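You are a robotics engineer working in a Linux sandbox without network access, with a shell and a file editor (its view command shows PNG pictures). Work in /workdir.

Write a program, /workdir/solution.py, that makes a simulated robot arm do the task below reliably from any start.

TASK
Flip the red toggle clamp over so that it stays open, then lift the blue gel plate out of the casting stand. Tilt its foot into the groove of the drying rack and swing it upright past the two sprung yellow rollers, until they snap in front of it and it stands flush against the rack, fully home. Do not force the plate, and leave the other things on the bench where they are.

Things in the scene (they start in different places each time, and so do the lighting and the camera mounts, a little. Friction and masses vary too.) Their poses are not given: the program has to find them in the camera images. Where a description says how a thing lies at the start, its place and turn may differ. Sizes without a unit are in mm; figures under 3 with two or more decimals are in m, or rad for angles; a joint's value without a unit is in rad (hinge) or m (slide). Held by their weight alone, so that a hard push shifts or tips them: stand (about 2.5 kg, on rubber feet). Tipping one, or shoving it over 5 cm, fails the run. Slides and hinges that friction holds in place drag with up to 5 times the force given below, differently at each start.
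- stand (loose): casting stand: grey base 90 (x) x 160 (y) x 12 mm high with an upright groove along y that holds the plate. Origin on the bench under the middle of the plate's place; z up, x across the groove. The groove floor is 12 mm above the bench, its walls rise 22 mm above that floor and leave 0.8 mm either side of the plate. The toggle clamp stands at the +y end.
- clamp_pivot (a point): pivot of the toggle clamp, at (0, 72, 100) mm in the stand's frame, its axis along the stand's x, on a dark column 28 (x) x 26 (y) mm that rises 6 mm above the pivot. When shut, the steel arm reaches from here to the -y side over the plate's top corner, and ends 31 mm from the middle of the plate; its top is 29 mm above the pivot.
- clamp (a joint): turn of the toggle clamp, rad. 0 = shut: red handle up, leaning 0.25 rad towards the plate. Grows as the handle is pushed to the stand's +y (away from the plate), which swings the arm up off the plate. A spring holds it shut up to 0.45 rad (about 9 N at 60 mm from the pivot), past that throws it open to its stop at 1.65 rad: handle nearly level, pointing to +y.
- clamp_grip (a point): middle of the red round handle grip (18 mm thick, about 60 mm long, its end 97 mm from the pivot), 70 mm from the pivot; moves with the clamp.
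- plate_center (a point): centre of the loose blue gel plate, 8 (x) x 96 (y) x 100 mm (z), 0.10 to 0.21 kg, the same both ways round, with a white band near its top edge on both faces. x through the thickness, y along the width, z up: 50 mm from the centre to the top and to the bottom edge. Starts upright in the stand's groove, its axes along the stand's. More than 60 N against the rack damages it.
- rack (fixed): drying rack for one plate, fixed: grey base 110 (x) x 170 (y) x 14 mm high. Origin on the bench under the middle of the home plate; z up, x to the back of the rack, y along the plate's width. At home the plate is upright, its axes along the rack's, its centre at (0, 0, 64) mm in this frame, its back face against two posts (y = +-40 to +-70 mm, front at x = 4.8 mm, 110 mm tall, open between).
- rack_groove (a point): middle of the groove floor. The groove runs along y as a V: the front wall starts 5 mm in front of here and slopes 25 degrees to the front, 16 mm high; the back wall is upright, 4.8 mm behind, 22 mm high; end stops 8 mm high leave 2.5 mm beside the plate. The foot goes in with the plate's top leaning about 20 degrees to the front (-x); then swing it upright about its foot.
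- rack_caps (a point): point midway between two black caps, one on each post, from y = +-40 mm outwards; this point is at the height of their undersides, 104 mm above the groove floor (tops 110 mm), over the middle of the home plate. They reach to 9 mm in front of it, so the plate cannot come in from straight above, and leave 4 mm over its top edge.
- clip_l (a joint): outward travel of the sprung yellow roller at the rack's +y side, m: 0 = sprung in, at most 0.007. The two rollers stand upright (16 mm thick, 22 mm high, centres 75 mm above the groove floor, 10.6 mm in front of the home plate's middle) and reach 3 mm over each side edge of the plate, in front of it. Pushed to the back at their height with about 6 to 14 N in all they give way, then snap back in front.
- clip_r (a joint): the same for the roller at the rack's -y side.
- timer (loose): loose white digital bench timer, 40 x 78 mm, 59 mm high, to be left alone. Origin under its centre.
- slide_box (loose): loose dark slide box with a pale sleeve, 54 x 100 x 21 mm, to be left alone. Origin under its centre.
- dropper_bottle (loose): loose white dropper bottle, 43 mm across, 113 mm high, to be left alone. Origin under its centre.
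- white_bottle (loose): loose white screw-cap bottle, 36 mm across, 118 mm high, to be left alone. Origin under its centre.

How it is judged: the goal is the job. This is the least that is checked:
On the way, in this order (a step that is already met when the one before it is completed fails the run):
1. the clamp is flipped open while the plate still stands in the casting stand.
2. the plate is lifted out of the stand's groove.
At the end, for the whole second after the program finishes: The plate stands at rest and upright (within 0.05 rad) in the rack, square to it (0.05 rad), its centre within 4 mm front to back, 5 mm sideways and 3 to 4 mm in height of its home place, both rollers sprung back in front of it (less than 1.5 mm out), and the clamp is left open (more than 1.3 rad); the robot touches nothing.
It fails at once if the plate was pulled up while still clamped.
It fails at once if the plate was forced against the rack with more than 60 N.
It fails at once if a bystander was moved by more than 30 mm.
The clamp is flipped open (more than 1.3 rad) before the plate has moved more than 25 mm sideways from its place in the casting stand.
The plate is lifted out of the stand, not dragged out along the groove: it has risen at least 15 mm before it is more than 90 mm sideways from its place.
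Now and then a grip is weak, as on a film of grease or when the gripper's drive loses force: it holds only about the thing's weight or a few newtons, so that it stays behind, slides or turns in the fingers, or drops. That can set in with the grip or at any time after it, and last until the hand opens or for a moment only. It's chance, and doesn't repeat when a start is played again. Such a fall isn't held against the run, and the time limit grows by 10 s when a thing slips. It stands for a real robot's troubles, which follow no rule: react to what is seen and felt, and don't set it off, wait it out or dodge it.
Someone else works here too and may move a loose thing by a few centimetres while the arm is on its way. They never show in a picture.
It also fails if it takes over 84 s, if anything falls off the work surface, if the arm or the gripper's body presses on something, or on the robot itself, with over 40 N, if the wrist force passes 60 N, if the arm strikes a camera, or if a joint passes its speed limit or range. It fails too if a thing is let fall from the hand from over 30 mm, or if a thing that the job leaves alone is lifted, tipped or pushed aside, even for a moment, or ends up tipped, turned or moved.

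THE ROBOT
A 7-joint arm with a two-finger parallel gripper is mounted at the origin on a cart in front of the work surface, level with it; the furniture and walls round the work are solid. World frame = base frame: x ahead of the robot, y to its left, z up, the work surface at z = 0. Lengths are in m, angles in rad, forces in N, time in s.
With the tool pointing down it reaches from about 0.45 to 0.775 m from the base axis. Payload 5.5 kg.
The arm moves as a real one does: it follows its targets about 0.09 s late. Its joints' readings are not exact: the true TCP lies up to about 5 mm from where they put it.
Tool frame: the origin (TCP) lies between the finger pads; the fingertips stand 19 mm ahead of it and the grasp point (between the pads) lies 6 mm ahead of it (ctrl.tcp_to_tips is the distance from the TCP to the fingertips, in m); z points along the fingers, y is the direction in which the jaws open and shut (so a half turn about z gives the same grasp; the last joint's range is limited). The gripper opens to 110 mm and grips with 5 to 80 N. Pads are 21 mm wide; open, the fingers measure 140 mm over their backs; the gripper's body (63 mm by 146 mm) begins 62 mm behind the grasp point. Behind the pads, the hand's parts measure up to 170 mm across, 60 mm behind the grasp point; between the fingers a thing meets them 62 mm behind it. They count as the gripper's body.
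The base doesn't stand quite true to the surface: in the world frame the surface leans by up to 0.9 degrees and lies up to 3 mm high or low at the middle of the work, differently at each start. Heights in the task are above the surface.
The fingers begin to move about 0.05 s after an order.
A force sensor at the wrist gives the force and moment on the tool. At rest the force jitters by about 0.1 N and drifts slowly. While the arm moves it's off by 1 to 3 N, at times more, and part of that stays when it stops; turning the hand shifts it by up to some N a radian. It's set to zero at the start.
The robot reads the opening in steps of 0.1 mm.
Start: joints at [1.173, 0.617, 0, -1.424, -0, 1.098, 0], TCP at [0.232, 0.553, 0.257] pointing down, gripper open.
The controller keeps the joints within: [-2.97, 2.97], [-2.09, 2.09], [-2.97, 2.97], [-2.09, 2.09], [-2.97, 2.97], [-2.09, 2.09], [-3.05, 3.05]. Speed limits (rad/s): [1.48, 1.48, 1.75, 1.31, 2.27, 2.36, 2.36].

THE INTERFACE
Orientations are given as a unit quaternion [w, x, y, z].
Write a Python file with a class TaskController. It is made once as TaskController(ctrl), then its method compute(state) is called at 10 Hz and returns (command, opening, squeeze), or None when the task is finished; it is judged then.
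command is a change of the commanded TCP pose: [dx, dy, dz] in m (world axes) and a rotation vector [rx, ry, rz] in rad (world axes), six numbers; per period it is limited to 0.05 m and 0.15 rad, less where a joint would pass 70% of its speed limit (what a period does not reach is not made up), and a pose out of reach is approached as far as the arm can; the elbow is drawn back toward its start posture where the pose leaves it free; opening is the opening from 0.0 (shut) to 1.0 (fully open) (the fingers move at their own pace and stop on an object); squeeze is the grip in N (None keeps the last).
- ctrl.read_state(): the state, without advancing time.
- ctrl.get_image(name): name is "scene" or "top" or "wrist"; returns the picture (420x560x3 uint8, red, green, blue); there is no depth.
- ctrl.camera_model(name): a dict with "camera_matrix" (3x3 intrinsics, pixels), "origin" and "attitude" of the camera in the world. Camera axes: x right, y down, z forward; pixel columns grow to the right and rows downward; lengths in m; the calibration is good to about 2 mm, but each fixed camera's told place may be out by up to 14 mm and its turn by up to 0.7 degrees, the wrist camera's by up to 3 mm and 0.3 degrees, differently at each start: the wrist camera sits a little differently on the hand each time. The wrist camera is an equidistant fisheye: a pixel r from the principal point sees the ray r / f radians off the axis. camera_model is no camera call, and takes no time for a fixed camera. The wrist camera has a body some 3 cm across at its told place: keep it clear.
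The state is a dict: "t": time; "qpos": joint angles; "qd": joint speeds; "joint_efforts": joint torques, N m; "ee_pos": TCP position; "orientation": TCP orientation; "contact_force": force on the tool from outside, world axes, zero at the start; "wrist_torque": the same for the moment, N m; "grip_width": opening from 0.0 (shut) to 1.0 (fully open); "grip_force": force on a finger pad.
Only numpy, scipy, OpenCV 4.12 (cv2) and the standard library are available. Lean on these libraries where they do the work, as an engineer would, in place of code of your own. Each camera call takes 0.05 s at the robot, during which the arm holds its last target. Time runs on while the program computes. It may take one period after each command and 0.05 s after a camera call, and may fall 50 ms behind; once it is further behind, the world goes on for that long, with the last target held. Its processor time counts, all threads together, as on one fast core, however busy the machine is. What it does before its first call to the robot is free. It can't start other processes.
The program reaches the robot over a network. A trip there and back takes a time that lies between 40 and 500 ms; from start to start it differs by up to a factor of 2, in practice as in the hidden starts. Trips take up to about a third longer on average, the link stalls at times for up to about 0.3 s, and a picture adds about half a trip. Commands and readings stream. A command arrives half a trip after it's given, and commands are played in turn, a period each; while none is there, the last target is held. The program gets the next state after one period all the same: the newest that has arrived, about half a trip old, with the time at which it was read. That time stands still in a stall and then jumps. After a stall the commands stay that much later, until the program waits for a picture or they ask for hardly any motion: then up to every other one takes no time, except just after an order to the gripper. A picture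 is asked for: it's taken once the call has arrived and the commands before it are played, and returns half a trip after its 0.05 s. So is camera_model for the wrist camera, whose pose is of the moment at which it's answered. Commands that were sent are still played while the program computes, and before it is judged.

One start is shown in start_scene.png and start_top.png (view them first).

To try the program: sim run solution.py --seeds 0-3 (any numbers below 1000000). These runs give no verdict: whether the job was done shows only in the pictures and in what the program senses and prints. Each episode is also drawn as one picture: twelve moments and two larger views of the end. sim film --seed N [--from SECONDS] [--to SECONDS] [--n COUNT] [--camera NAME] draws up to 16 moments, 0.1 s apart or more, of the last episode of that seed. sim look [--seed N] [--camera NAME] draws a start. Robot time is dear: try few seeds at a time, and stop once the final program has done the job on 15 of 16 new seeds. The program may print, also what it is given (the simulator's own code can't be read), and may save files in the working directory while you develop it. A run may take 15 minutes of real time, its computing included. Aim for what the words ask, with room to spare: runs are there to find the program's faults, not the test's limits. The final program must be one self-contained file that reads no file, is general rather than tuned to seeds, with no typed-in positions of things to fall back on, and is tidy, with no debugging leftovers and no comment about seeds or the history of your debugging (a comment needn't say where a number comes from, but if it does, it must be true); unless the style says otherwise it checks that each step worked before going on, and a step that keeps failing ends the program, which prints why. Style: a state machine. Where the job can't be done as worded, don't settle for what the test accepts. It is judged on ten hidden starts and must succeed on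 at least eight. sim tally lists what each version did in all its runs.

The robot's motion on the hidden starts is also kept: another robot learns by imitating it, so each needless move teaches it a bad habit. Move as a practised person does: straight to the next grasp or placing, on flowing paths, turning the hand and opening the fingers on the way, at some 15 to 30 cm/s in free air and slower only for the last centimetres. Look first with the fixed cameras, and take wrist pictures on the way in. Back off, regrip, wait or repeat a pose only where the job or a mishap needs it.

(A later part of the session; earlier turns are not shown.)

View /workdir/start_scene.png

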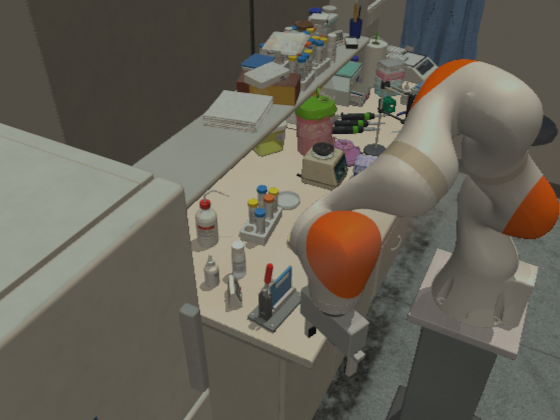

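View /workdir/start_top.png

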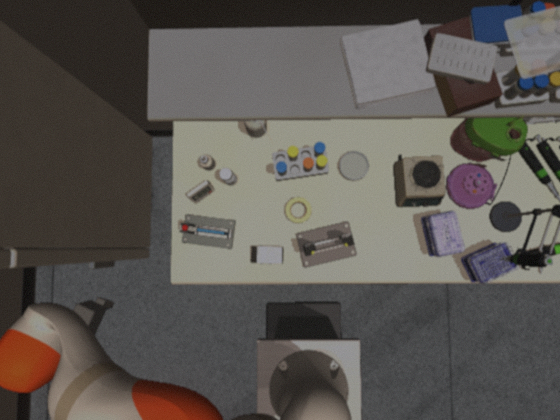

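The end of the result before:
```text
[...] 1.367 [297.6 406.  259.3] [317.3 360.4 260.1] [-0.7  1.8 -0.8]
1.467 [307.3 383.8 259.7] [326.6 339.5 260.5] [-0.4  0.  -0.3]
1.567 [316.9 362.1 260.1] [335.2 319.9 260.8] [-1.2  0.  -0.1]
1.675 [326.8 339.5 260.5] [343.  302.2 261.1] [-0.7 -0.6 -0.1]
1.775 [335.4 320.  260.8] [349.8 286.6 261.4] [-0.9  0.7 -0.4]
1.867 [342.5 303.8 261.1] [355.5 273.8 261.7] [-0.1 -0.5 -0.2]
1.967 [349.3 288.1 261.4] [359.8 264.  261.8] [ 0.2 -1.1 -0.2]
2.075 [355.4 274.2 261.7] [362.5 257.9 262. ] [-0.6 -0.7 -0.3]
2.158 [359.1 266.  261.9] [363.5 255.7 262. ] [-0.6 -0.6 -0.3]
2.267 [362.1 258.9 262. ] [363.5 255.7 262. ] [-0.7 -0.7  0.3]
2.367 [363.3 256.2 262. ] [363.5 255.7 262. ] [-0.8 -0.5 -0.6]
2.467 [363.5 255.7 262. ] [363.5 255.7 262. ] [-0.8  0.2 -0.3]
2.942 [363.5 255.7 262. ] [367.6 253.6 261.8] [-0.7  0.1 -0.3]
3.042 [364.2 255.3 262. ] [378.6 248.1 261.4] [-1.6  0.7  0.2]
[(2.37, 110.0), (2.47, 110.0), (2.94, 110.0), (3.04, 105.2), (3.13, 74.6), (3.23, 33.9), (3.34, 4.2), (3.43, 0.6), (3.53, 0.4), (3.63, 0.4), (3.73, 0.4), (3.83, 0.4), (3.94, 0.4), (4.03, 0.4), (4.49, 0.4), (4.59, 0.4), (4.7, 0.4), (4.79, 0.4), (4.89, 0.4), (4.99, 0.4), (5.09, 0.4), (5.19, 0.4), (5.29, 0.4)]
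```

```bash
cd /workdir; mkdir -p data/s; cat > dev/p2.py <<'E'
import numpy as np, pickle, os
class TaskController:
    def __init__(s,c):
        st=c.read_state(); d=dict(st=st,top=c.get_image('top'),mt=c.camera_model('top')); t1=c.read_state()['t']; d.update(wrist=c.get_image('wrist'));t2=c.read_state()['t'];d.update(mw=c.camera_model('wrist'))
        print(t1,t2,c.read_state()['t'])
        pickle.dump(d,open(f'/workdir/data/s/{os.urandom(4).hex()}.pk','wb'))
    def compute(s,st): return None
E
sim run dev/p2.py --seeds 0-11 | grep -v -e peaks -e printed; ls data/s; for s in $(seq 20 79); do sim look --seed $s --camera top >/dev/null; done; ls pics | wc -l
```

```text
seed 0: ran (1.87 s)
    0.1667 0.4 0.5167
seed 1: ran (2.03 s)
    0.2083 0.5 0.65
seed 2: ran (1.81 s)
    0.15 0.3583 0.4583
seed 3: ran (2.04 s)
    0.2 0.4833 0.6583
seed 4: ran (1.89 s)
    0.175 0.4083 0.5333
seed 5: ran (2.05 s)
    0.2167 0.5083 0.6667
seed 6: ran (1.98 s)
    0.1917 0.4667 0.6167
seed 7: ran (1.97 s)
    0.1917 0.45 0.6083
seed 8: ran (2.14 s)
    0.2667 0.575 0.75
seed 9: ran (1.83 s)
    0.15 0.3667 0.4833
seed 10: ran (2.03 s)
    0.2 0.5 0.6583
seed 11: ran (1.96 s)
    0.1917 0.45 0.5833
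12 run
02af5bee.pk
03bdf3c3.pk
091fbb1e.pk
0d80e781.pk
40bae478.pk
50640f0a.pk
736ecdb6.pk
797a9094.pk
7b48b123.pk
80512146.pk
c1221b4c.pk
d243a366.pk
89
```

```bash
cd /workdir; cat > dev/vis.py <<'E'
"""Flip the toggle clamp open, lift the gel plate out of the casting stand and seat it in the drying rack."""
import cv2
import numpy as np
from scipy.ndimage import map_coordinates
from scipy.optimize import least_squares
from scipy.spatial.transform import Rotation

cv2.setNumThreads(1)
MM = 1e-3


# ---------------------------------------------------------------- geometry

class Pose:
    """Rigid transform: `a @ b` composes two poses, `a(points)` maps points."""

    def __init__(self, p=(0.0, 0.0, 0.0), R=np.eye(3)):
        self.p, self.R = np.array(p, float), np.array(R, float)

    @classmethod
    def from_quat(cls, p, wxyz):
        return cls(p, Rotation.from_quat(wxyz, scalar_first=True).as_matrix())

    @classmethod
    def from_twist(cls, v):
        return cls(v[:3], cv2.Rodrigues(np.array(v[3:], float))[0])

    def twist(self):
        return np.r_[self.p, Rotation.from_matrix(self.R).as_rotvec()]

    def inv(self):
        return Pose(-self.p @ self.R, self.R.T)

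    def __matmul__(self, other):
        return Pose(self(other.p), self.R @ other.R)

    def __call__(self, points):
        return np.asarray(points) @ self.R.T + self.p


def shift(x=0.0, y=0.0, z=0.0):
    """Translation given in mm."""
    return Pose(np.array([x, y, z]) * MM)


def turn(x=0.0, y=0.0, z=0.0):
    return Pose.from_twist([0, 0, 0, x, y, z])


def unit(v):
    return v / np.maximum(np.linalg.norm(v, axis=-1, keepdims=True), 1e-12)


# ---------------------------------------------------------------- shapes of the things (sizes in mm)

class Box:
    """Box with rounded edges. `look` names the picture channel in which it stands out; None only hides things."""

    def __init__(self, xs, ys, zs, look=None, radius=0.0, weight=1.0, frame=Pose()):
        lo, hi = np.sort(np.array([xs, ys, zs], float), axis=1).T * MM
        self.pose = frame @ Pose((lo + hi) / 2)
        self.half, self.radius, self.look, self.weight = (hi - lo) / 2, radius * MM, look, weight

    def outline(self, eye):
        """Points on the silhouette seen from `eye`, and the outward normal at each."""
        eye, core = self.pose.inv()(eye), np.maximum(self.half - self.radius, 0)
        points, normals = [np.empty((0, 3))], [np.empty((0, 3))]
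        for a, b, c in ((0, 1, 2), (1, 2, 0), (2, 0, 1)):
            count = int(np.clip(core[a] / (1.5 * MM), 0, 28))
            for sb, sc in ((1, 1), (1, -1), (-1, 1), (-1, -1)):
                if count and (sb * eye[b] > core[b]) != (sc * eye[c] > core[c]):
                    p = np.empty((count, 3))
                    p[:, a] = core[a] * ((2 * np.arange(count) + 1) / count - 1)
                    p[:, b], p[:, c] = sb * core[b], sc * core[c]
                    n = unit(np.cross(p - eye, np.eye(3)[a]))
                    n *= np.sign(n[:, b] * sb + n[:, c] * sc)[:, None]
                    points.append(p + self.radius * n)
                    normals.append(n)
        return self.pose(np.vstack(points)), np.vstack(normals) @ self.pose.R.T

    def hides(self, eye, points, margin):
        """Whether the box, grown by `margin`, lies between the eye and each point."""
        to_box = self.pose.inv()
        eye = to_box(eye)
        ray = to_box(points) - eye + 1e-12
        a, b = (-self.half - margin - eye) / ray, (self.half + margin - eye) / ray
        near, far = np.minimum(a, b).max(1), np.maximum(a, b).min(1)
        return (near < far) & (near < 1) & (far > 0)


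class Screw:
    """Bright round screw head on a base."""
    look, weight = 'bright', 1.5

    def __init__(self, x, y, z, radius):
        angles = np.arange(14) * 2 * np.pi / 14
        self.normals = np.c_[np.cos(angles), np.sin(angles), 0 * angles]
        self.points = (np.array([x, y, z]) + radius * self.normals) * MM

    def outline(self, eye):
        return self.points, self.normals

    def hides(self, eye, points, margin):
        return np.zeros(len(points), bool)


def base_shape(width, length, height, mid_y, screw_radius):
    x, y = width / 2, length / 2
    screws = [Screw(sx * (x - 12), mid_y + sy * (y - 12), height + 0.7, screw_radius)
              for sx in (-1, 1) for sy in (-1, 1)]
    return [Box((-x, x), (mid_y - y, mid_y + y), (0, height), 'dark', 3, 0.5)] + screws


def plate_shape(frame=Pose()):
    return [Box((-4, 4), (-48, 48), (-50, 50), 'blue', frame=frame)]


def clamp_frame(angle):
    return shift(0, 72, 100) @ turn(x=-angle)


def handle_frame(angle):
    return clamp_frame(angle - 0.25)


def stand_shape(clamp_angle):
    return base_shape(90, 160, 12, STAND_MID_Y, 4.5) + [
        Box((-14, 14), (59, 85), (12, 106), 'dark', 2, 0.7),
        Box((-12, 12), (-52, 52), (12, 34)),
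        Box((-7, 7), (-41, 9), (0, 29), frame=clamp_frame(clamp_angle)),
        Box((-9, 9), (-9, 9), (37, 97), 'red', 9, frame=handle_frame(clamp_angle))]


def rack_shape():
    parts = base_shape(110, 170, 14, 0, 5.0) + [Box((-19, 12), (-54, 54), (14, 36))]
    for s in (-1, 1):
        parts += [Box((4.8, 16.8), (40 * s, 70 * s), (14, 123)),
                  Box((-9, 16.8), (40 * s, 70 * s), (118, 124), 'dark', 1),
                  Box((-18.6, 15), (54 * s, 74 * s), (75, 103), 'dark', 1, 0.5),
                  Box((-18.6, -2.6), (45 * s, 61 * s), (78, 100))]
    return parts


def pad_shape(gap):
    """The finger pads in the tool frame, `gap` mm apart."""
    return [Box((-10.5, 10.5), (s * gap / 2, s * (gap / 2 + 3)), (-7, 19), 'dark') for s in (-1, 1)]


def hand_shape(gap, tool=Pose()):
    """What of the hand blocks the wrist camera's view."""
    return [Box((-33, 60), (-90, 90), (-110, -66), frame=tool)] + [
        Box((-11, 11), (s * gap / 2, s * (gap / 2 + 16)), (-66, 19), frame=tool) for s in (-1, 1)]


STAND_MID_Y = 18


# ---------------------------------------------------------------- vision

class View:
    """A picture with its camera. Its channels are log colour ratios, so that shadows matter little."""

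    def __init__(self, image, matrix, camera, fisheye):
        self.image, self.camera, self.fisheye = image, camera, fisheye
        self.focal, self.centre = matrix[0, 0], matrix[:2, 2]
        r, g, b = cv2.split(cv2.log(cv2.GaussianBlur(image.astype(np.float32), (0, 0), 0.6) + 12))
        grey = (r + g + b) / 3
        self.channels = {'bright': grey, 'dark': -grey, 'blue': b - r, 'red': r - g, 'yellow': g - b}

    def project(self, points):
        c = (points - self.camera.p) @ self.camera.R
        if self.fisheye:
            off_axis = np.hypot(c[..., 0], c[..., 1]) + 1e-12
            scale = np.arctan2(off_axis, c[..., 2]) / off_axis
        else:
            scale = 1 / c[..., 2]
        return self.centre + self.focal * c[..., :2] * scale[..., None]

    def sample(self, look, pixels):
        return map_coordinates(self.channels[look], [pixels[..., 1], pixels[..., 0]], order=1, mode='nearest')

    def contains(self, pixels, border=3):
        return np.all((pixels > border) & (pixels < np.array(self.image.shape[1::-1]) - 1 - border), axis=-1)

    def visible_outline(self, shape, pose, blockers):
        """Outline points and normals (in the thing's frame), looks and weights of what can be seen of a shape."""
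        eye = pose.inv()(self.camera.p)
        drawn = [(i, *part.outline(eye)) for i, part in enumerate(shape) if part.look]
        owner = np.concatenate([np.full(len(p), i) for i, p, _ in drawn])
        points, normals = np.vstack([d[1] for d in drawn]), np.vstack([d[2] for d in drawn])
        seen = self.contains(self.project(pose(points)))
        for i, part in enumerate(shape):
            seen &= (owner == i) | ~part.hides(eye, points + 1.5 * MM * normals, 0.5 * MM)
        for part in blockers:
            seen &= ~part.hides(self.camera.p, pose(points), 1.5 * MM)
        owner = owner[seen]
        return (points[seen], normals[seen], np.array([shape[i].look for i in owner]),
                np.array([shape[i].weight for i in owner]))

    def find_edges(self, looks, pixels, across, reach):
        """Offset along `across`, within `reach` pixels, at which each look falls off, and how clearly it does."""
        steps = np.arange(-reach - 1.0, reach + 1.1, 0.5)
        lines = pixels[:, None] + across[:, None] * steps[:, None]
        profile = np.zeros(lines.shape[:2])
        for look in set(looks):
            profile[looks == look] = self.sample(look, lines[looks == look])
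        # Undoing the logarithm puts the steepest point at the true edge.
        sign = np.where(looks == 'dark', -1.0, 1.0)[:, None]
        level = np.exp(sign * profile)
        grey = np.isin(looks, ('dark', 'bright'))[:, None]
        profile = np.where(grey, sign * level / level.mean(1, keepdims=True), profile)
        fall = profile[:, :-2] - profile[:, 2:]
        steps, mid = steps[2:-2], fall[:, 1:-1]
        peak = (mid >= fall[:, :-2]) & (mid > fall[:, 2:]) & (mid > 0.025)
        merit = peak * np.sqrt(np.clip(mid, 0, 0.4)) * np.exp(-(steps / reach) ** 2)
        k, rows = merit.argmax(1), np.arange(len(pixels))
        a, b, c = fall[rows, k], fall[rows, k + 1], fall[rows, k + 2]
        offset = steps[k] + 0.25 * (c - a) / np.maximum(2 * b - a - c, 1e-6)
        return offset, peak[rows, k] * np.clip(b / 0.08, 0, 1)

    def fit(self, shape, guess, spread, blockers=(), reaches=(6, 4, 2.5, 2), prior=None):
        """Move a shape onto the picture's edges.

        `spread` is how far it may plausibly be from `prior` along and about its own axes.
        Returns the pose and the share of its outline that was found there.
        """
        prior = prior or guess
        x, found = (prior.inv() @ guess).twist() / spread, 0.0
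        for reach in reaches:
            pose = prior @ Pose.from_twist(x * spread)
            points, normals, looks, weights = self.visible_outline(shape, pose, blockers)
            if len(points) < 12:
                return pose, 0.0
            pixels = self.project(pose(points))
            along = np.cross(normals, np.where((looks == 'bright')[:, None], [0, 0, 1.0],
                                               unit(points - pose.inv()(self.camera.p))))
            tangent = unit(self.project(pose(points + 1e-4 * along)) - pixels)
            across = tangent[:, ::-1] * [1, -1]
            across *= np.sign(np.sum(across * (self.project(pose(points + 1e-4 * normals)) - pixels), 1))[:, None]
            offset, clarity = self.find_edges(looks, pixels, across, reach)
            target = pixels + across * offset[:, None]

            def misses(x):
                moved = (prior @ Pose.from_twist(x * spread))(points)
                return np.sum((self.project(moved) - target) * across, 1)

            def residuals(x):
                miss, soft = misses(x), reach / 4
                cauchy = np.sign(miss) * soft * np.sqrt(np.log1p((miss / soft) ** 2))
                return np.r_[cauchy * np.sqrt(weights * clarity), x]

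            x = least_squares(residuals, x, method='lm', ftol=1e-3, max_nfev=60).x
            found = np.average((np.abs(misses(x)) < 0.8) & (clarity > 0), weights=weights)
        return prior @ Pose.from_twist(x * spread), found

    def search_base(self, shape, middle, reach, yaws, cell):
        """Likely poses of a thing's base, best first, from a bird's-eye map of the bench round `middle`."""
        base = shape[0]
        height = base.pose.p[2] + base.half[2] - 2 * MM
        k = int(np.hypot(*base.half[:2]) / cell) + 3
        nx, ny = (np.asarray(reach) / cell).astype(int) + k
        xs, ys = middle[0] + cell * np.arange(-nx, nx + 1), middle[1] + cell * np.arange(-ny, ny + 1)
        grid = np.stack(np.broadcast_arrays(xs[None], ys[:, None], middle[2] + height), -1)
        ground = cv2.remap(self.channels['bright'], self.project(grid).astype(np.float32), None,
                           cv2.INTER_LINEAR, borderMode=cv2.BORDER_REPLICATE)
        slope = np.dstack([cv2.Sobel(ground, cv2.CV_32F, 1, 0), cv2.Sobel(ground, cv2.CV_32F, 0, 1)])
        slope = cv2.GaussianBlur(slope / (np.linalg.norm(slope, axis=2, keepdims=True) + 0.25), (0, 0), 1.0)
        hx, hy = base.half[:2]
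        u = np.linspace(-1, 1, 60)[:, None]
        rim = np.vstack([np.c_[s * hx + 0 * u, hy * u] for s in (-1, 1)] + [np.c_[hx * u, s * hy + 0 * u] for s in (-1, 1)])
        outward = np.repeat([[-1, 0], [1, 0], [0, -1], [0, 1]], len(u), axis=0)
        scores = []
        for yaw in yaws:
            R = turn(z=yaw).R[:2, :2]
            template = np.zeros((2 * k + 1, 2 * k + 1, 2), np.float32)
            cols, rows = np.rint(rim @ R.T / cell + k).astype(int).T
            np.add.at(template, (rows, cols), outward @ R.T / len(rim))
            scores.append(cv2.matchTemplate(slope, template, cv2.TM_CCORR))
        scores = np.array(scores)
        best, best_yaw, apart = scores.max(0), scores.argmax(0), 2 * int(4 * MM / cell + 1) + 1
        rows, cols = np.nonzero(best == cv2.dilate(best, np.ones((apart, apart))))
        return [(best[r, c], Pose([xs[c + k], ys[r + k], middle[2]]) @ turn(z=yaws[best_yaw[r, c]])
                 @ Pose(-base.pose.p * [1, 1, 0]))
                for r, c in sorted(zip(rows, cols), key=lambda rc: -best[rc])[:12]]

    def stands_out(self, look, points, around):
        """How much more of a look there is near each point than is usual at the points `around`."""
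        near = np.mgrid[-1:2, -1:2].reshape(2, -1).T
        return (self.sample(look, self.project(points)[:, None] + near).max(1)
                - np.median(self.sample(look, self.project(around))))


def survey(view):
    """Rough poses of the stand and the rack from the top camera, searched over the arm's reach."""
    def marks(pose, spots):
        base = pose(np.array([[x, y, 13] for x in (-35, 35) for y in (-40, 0, 40)]) * MM)
        return np.mean([np.clip(view.stands_out(look, pose(np.array(p) * MM), base) / 0.4, 0, 1).mean()
                        for look, p in spots])

    poses = []
    for shape, spots in (
            (stand_shape(0), [('red', [[0, 55, 168]]), ('blue', [[0, y, 110] for y in (-35, -20, -5)])]),
            (rack_shape(), [('dark', [[0, -57, 120], [0, 57, 120]]), ('yellow', [[-12, -50, 98], [-12, 50, 98]])])):
        options = view.search_base(shape, (0.55, 0.0, 0.0), (0.22, 0.55), np.arange(-0.7, 0.71, 0.05), 3 * MM)
        rated = [(score * marks(pose, spots), pose) for score, pose in options]
        poses.append(max(rated, key=lambda r: r[0]) + (sorted(r[0] for r in rated)[-3:],))
    return poses
E
cat > dev/t1.py <<'E'
import sys,glob,pickle,time,os; sys.path.insert(0,'dev')
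from vis import *
np.set_printoptions(precision=3,suppress=True)
def draw(v,items,box=None,k=3,bl=()):
    im=cv2.resize((255*(v.image[...,::-1]/255.)**0.7).astype(np.uint8),None,fx=k,fy=k,interpolation=cv2.INTER_CUBIC)
    for sh,pose in items:
        p,n,l,w=v.visible_outline(sh,pose,bl)
        for q in v.project(pose(p)): cv2.circle(im,tuple(((q+.5)*k*8-4).astype(int)),9,(0,255,0),-1,cv2.LINE_AA,3)
    return im if box is None else im[int(box[1]*k):int(box[3]*k),int(box[0]*k):int(box[2]*k)]
if __name__=='__main__':
  D=[pickle.load(open(f,'rb')) for f in sorted(glob.glob('data/s/*.pk'),key=os.path.getmtime)]
  ims=[]
  L=[(d['top'],d['mt']) for d in D]+[(cv2.imread(f'pics/look_{i}.png')[...,::-1].copy(),D[0]['mt']) for i in range(21,89) if os.path.exists(f'pics/look_{i}.png')]
  for i,(im,m) in enumerate(L):
    t=time.process_time(); v=View(im,m['camera_matrix'],Pose.from_quat(m['origin'],m['attitude']),False)
    a,b=survey(v); t=time.process_time()-t
    print(i,a[1].twist()[[0,1,5]],np.array(a[2]),b[1].twist()[[0,1,5]],np.array(b[2]),round(t,2))
    ims.append(draw(v,[(stand_shape(0)[:1],a[1]),(rack_shape()[:1],b[1])],(160,185,430,285),1))
  while len(ims)%7: ims.append(ims[0]*0)
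  cv2.imwrite('m.png',np.vstack([np.hstack(ims[i:i+7]) for i in range(0,len(ims),7)]))
E
python3 dev/t1.py
```

View /workdir/m.png

```text
0 [ 0.479  0.16  -0.3  ] [0.063 0.081 0.573] [ 0.493 -0.165  0.15 ] [0.214 0.229 0.629] 0.36
1 [ 0.516  0.274 -0.25 ] [0.083 0.337 0.587] [ 0.544 -0.057 -0.25 ] [0.226 0.268 0.676] 0.34
2 [ 0.488 -0.146  0.25 ] [0.097 0.331 0.689] [ 0.496  0.222 -0.05 ] [0.177 0.271 0.728] 0.34
3 [ 0.515 -0.126  0.05 ] [0.211 0.354 0.582] [ 0.505  0.216 -0.2  ] [0.174 0.186 0.55 ] 0.34
4 [ 0.528  0.256 -0.25 ] [0.197 0.199 0.584] [ 0.499 -0.093 -0.2  ] [0.288 0.291 0.683] 0.34
5 [ 0.427 -0.24  -0.15 ] [0.215 0.351 0.661] [ 0.481  0.123 -0.3  ] [0.289 0.299 0.643] 0.34
6 [ 0.438  0.249 -0.05 ] [0.187 0.234 0.584] [ 0.475 -0.09  -0.1  ] [0.223 0.247 0.647] 0.33
7 [ 0.529 -0.114 -0.15 ] [0.102 0.215 0.639] [0.547 0.237 0.2  ] [0.256 0.256 0.709] 0.33
8 [ 0.526 -0.033  0.15 ] [0.082 0.224 0.661] [0.538 0.288 0.25 ] [0.305 0.307 0.574] 0.33
9 [ 0.474  0.273 -0.2  ] [0.064 0.083 0.673] [ 0.442 -0.078  0.2  ] [0.175 0.263 0.624] 0.33
10 [0.475 0.279 0.15 ] [0.211 0.239 0.621] [ 0.517 -0.093 -0.1  ] [0.206 0.273 0.545] 0.34
11 [ 0.443  0.289 -0.3  ] [0.073 0.257 0.652] [ 0.454 -0.042 -0.2  ] [0.199 0.26  0.705] 0.34
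12 [ 0.459 -0.212 -0.25 ] [0.127 0.202 0.565] [ 0.457  0.159 -0.25 ] [0.239 0.279 0.717] 0.35
13 [ 0.511 -0.132 -0.15 ] [0.072 0.211 0.557] [ 0.562  0.216 -0.3  ] [0.19  0.279 0.569] 0.35
14 [ 0.458 -0.089  0.25 ] [0.094 0.25  0.658] [0.463 0.258 0.15 ] [0.199 0.259 0.63 ] 0.34
15 [ 0.51   0.304 -0.25 ] [0.191 0.405 0.605] [ 0.505 -0.072 -0.1  ] [0.207 0.275 0.51 ] 0.34
16 [ 0.566 -0.129 -0.1  ] [0.092 0.213 0.651] [0.559 0.234 0.2  ] [0.225 0.296 0.709] 0.33
17 [ 0.501  0.222 -0.05 ] [0.058 0.209 0.569] [ 0.463 -0.12   0.1  ] [0.179 0.213 0.626] 0.34
18 [ 0.477 -0.092 -0.25 ] [0.075 0.079 0.681] [0.43  0.258 0.05 ] [0.187 0.302 0.669] 0.33
19 [ 0.522 -0.122 -0.25 ] [0.075 0.221 0.675] [0.517 0.231 0.05 ] [0.23  0.296 0.695] 0.34
20 [ 0.541 -0.102  0.   ] [0.14  0.337 0.656] [0.517 0.261 0.3  ] [0.154 0.156 0.691] 0.33
21 [ 0.476  0.133 -0.3  ] [0.164 0.18  0.643] [ 0.46  -0.195 -0.25 ] [0.227 0.277 0.641] 0.33
22 [ 0.485 -0.012  0.05 ] [0.068 0.096 0.589] [0.475 0.303 0.2  ] [0.241 0.26  0.636] 0.33
23 [ 0.504  0.211 -0.25 ] [0.163 0.231 0.665] [ 0.493 -0.126 -0.2  ] [0.169 0.198 0.626] 0.33
24 [ 0.496 -0.066  0.   ] [0.083 0.204 0.632] [ 0.472  0.276 -0.25 ] [0.25  0.281 0.541] 0.34
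25 [ 0.5    0.267 -0.1  ] [0.053 0.242 0.62 ] [ 0.49  -0.072  0.15 ] [0.173 0.198 0.603] 0.34
26 [0.46  0.126 0.15 ] [0.182 0.226 0.656] [ 0.487 -0.207 -0.2  ] [0.213 0.276 0.615] 0.33
27 [ 0.511 -0.093 -0.15 ] [0.137 0.366 0.657] [ 0.502  0.234 -0.2  ] [0.229 0.291 0.678] 0.33
28 [ 0.495  0.172 -0.25 ] [0.151 0.21  0.644] [ 0.448 -0.201  0.3  ] [0.239 0.255 0.571] 0.33
29 [ 0.415  0.204 -0.15 ] [0.07  0.225 0.673] [ 0.43  -0.162 -0.1  ] [0.198 0.264 0.639] 0.34
30 [0.466 0.315 0.   ] [0.067 0.068 0.608] [ 0.508 -0.012 -0.25 ] [0.201 0.286 0.678] 0.34
31 [ 0.574 -0.123  0.   ] [0.074 0.215 0.554] [ 0.592  0.225 -0.2  ] [0.246 0.291 0.63 ] 0.34
32 [ 0.542 -0.09  -0.1  ] [0.09  0.209 0.592] [0.496 0.24  0.1  ] [0.256 0.284 0.693] 0.35
33 [ 0.55  -0.093 -0.15 ] [0.086 0.205 0.647] [0.532 0.261 0.05 ] [0.215 0.287 0.72 ] 0.34
34 [0.483 0.33  0.1  ] [0.045 0.186 0.627] [ 0.535 -0.021  0.25 ] [0.17  0.203 0.644] 0.33
35 [ 0.497 -0.071  0.25 ] [0.035 0.036 0.627] [0.511 0.297 0.25 ] [0.204 0.237 0.585] 0.34
36 [ 0.435  0.165 -0.05 ] [0.048 0.202 0.64 ] [ 0.481 -0.177  0.25 ] [0.221 0.237 0.604] 0.34
37 [ 0.555 -0.132  0.1  ] [0.073 0.14  0.637] [ 0.586  0.222 -0.3  ] [0.25  0.26  0.681] 0.34
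38 [0.491 0.3   0.05 ] [0.16  0.245 0.587] [ 0.526 -0.057 -0.05 ] [0.214 0.251 0.675] 0.34
39 [ 0.533 -0.078 -0.1  ] [0.06  0.205 0.614] [ 0.52   0.258 -0.15 ] [0.19  0.285 0.654] 0.34
40 [ 0.47  -0.092 -0.3  ] [0.045 0.065 0.645] [ 0.481  0.249 -0.15 ] [0.257 0.292 0.529] 0.34
41 [0.545 0.312 0.2  ] [0.063 0.247 0.642] [ 0.535 -0.051  0.05 ] [0.174 0.206 0.673] 0.34
42 [0.51  0.291 0.1  ] [0.178 0.248 0.611] [ 0.454 -0.033  0.15 ] [0.216 0.232 0.676] 0.33
43 [0.542 0.27  0.2  ] [0.212 0.221 0.654] [ 0.547 -0.066 -0.1  ] [0.205 0.244 0.608] 0.34
44 [0.555 0.175 0.3  ] [0.059 0.06  0.576] [ 0.568 -0.147 -0.1  ] [0.224 0.276 0.634] 0.34
45 [0.461 0.195 0.2  ] [0.072 0.084 0.682] [ 0.463 -0.141  0.05 ] [0.184 0.255 0.652] 0.34
46 [0.483 0.189 0.1  ] [0.093 0.263 0.664] [ 0.49  -0.159  0.15 ] [0.274 0.327 0.566] 0.33
47 [ 0.525  0.24  -0.2  ] [0.239 0.406 0.652] [ 0.553 -0.126  0.25 ] [0.208 0.245 0.508] 0.33
48 [0.415 0.174 0.15 ] [0.067 0.068 0.69 ] [ 0.445 -0.159  0.05 ] [0.206 0.299 0.651] 0.34
49 [0.434 0.216 0.05 ] [0.219 0.23  0.637] [ 0.448 -0.153  0.25 ] [0.215 0.247 0.629] 0.34
50 [0.482 0.205 0.25 ] [0.063 0.075 0.622] [ 0.439 -0.147  0.05 ] [0.201 0.225 0.677] 0.35
51 [ 0.489 -0.06  -0.2  ] [0.197 0.427 0.685] [0.508 0.294 0.1  ] [0.233 0.293 0.49 ] 0.34
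52 [ 0.557 -0.146 -0.3  ] [0.083 0.096 0.583] [ 0.556  0.186 -0.3  ] [0.261 0.267 0.672] 0.33
53 [ 0.524 -0.158  0.25 ] [0.12  0.213 0.622] [0.514 0.192 0.1  ] [0.224 0.228 0.705] 0.33
54 [ 0.497 -0.018  0.05 ] [0.035 0.037 0.642] [ 0.502  0.33  -0.25 ] [0.197 0.229 0.608] 0.34
55 [ 0.502 -0.21  -0.15 ] [0.226 0.477 0.677] [0.517 0.141 0.3  ] [0.213 0.25  0.639] 0.35
56 [0.556 0.213 0.15 ] [0.065 0.077 0.701] [ 0.553 -0.123 -0.05 ] [0.19  0.29  0.686] 0.35
57 [ 0.473  0.105 -0.1  ] [0.192 0.22  0.658] [ 0.454 -0.252  0.15 ] [0.232 0.265 0.561] 0.35
58 [ 0.483 -0.12  -0.2  ] [0.221 0.317 0.611] [ 0.442  0.255 -0.2  ] [0.169 0.169 0.69 ] 0.35
59 [ 0.474 -0.066  0.1  ] [0.21  0.396 0.658] [ 0.442  0.294 -0.15 ] [0.228 0.287 0.636] 0.34
60 [ 0.561 -0.161  0.3  ] [0.073 0.103 0.628] [0.52  0.168 0.3  ] [0.149 0.236 0.607] 0.34
61 [ 0.559 -0.135  0.15 ] [0.073 0.188 0.656] [0.544 0.207 0.3  ] [0.16  0.292 0.633] 0.34
62 [ 0.526 -0.024 -0.15 ] [0.071 0.197 0.611] [0.517 0.318 0.2  ] [0.276 0.291 0.553] 0.34
63 [ 0.484 -0.183  0.   ] [0.196 0.276 0.605] [ 0.508  0.192 -0.15 ] [0.168 0.174 0.68 ] 0.34
64 [ 0.518 -0.162 -0.1  ] [0.198 0.348 0.61 ] [0.526 0.201 0.05 ] [0.279 0.289 0.647] 0.34
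65 [ 0.565 -0.075 -0.15 ] [0.119 0.342 0.654] [ 0.493  0.267 -0.25 ] [0.208 0.286 0.628] 0.34
66 [ 0.465 -0.108  0.1  ] [0.056 0.066 0.679] [ 0.493  0.231 -0.05 ] [0.183 0.287 0.647] 0.34
67 [ 0.562 -0.108 -0.15 ] [0.094 0.246 0.674] [ 0.547  0.225 -0.1  ] [0.212 0.255 0.663] 0.35
68 [0.5   0.225 0.05 ] [0.225 0.232 0.62 ] [ 0.529 -0.126 -0.05 ] [0.198 0.204 0.676] 0.35
69 [0.52 0.3  0.15] [0.218 0.242 0.694] [ 0.517 -0.033 -0.05 ] [0.183 0.298 0.653] 0.34
70 [0.458 0.343 0.25 ] [0.042 0.241 0.633] [ 0.481 -0.015 -0.3  ] [0.182 0.227 0.695] 0.34
71 [0.5   0.297 0.05 ] [0.067 0.2   0.643] [ 0.496 -0.066 -0.2  ] [0.218 0.282 0.617] 0.35
72 [ 0.525 -0.113 -0.25 ] [0.106 0.234 0.67 ] [ 0.535  0.219 -0.3  ] [0.203 0.228 0.678] 0.34
73 [ 0.474 -0.083  0.3  ] [0.205 0.422 0.691] [ 0.49   0.276 -0.2  ] [0.233 0.298 0.641] 0.34
74 [ 0.477 -0.135  0.1  ] [0.155 0.247 0.639] [0.499 0.219 0.15 ] [0.18  0.244 0.605] 0.34
75 [0.468 0.201 0.1  ] [0.053 0.055 0.586] [ 0.523 -0.12   0.25 ] [0.242 0.294 0.647] 0.34
76 [0.507 0.156 0.1  ] [0.087 0.117 0.615] [ 0.457 -0.219  0.3  ] [0.199 0.281 0.64 ] 0.34
77 [ 0.521 -0.189 -0.1  ] [0.207 0.317 0.628] [ 0.553  0.159 -0.25 ] [0.183 0.198 0.697] 0.33
78 [ 0.503 -0.075  0.2  ] [0.092 0.204 0.674] [ 0.505  0.288 -0.1  ] [0.255 0.275 0.622] 0.32
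79 [ 0.44  -0.149 -0.3  ] [0.061 0.203 0.648] [ 0.505  0.198 -0.1  ] [0.159 0.215 0.681] 0.33
```

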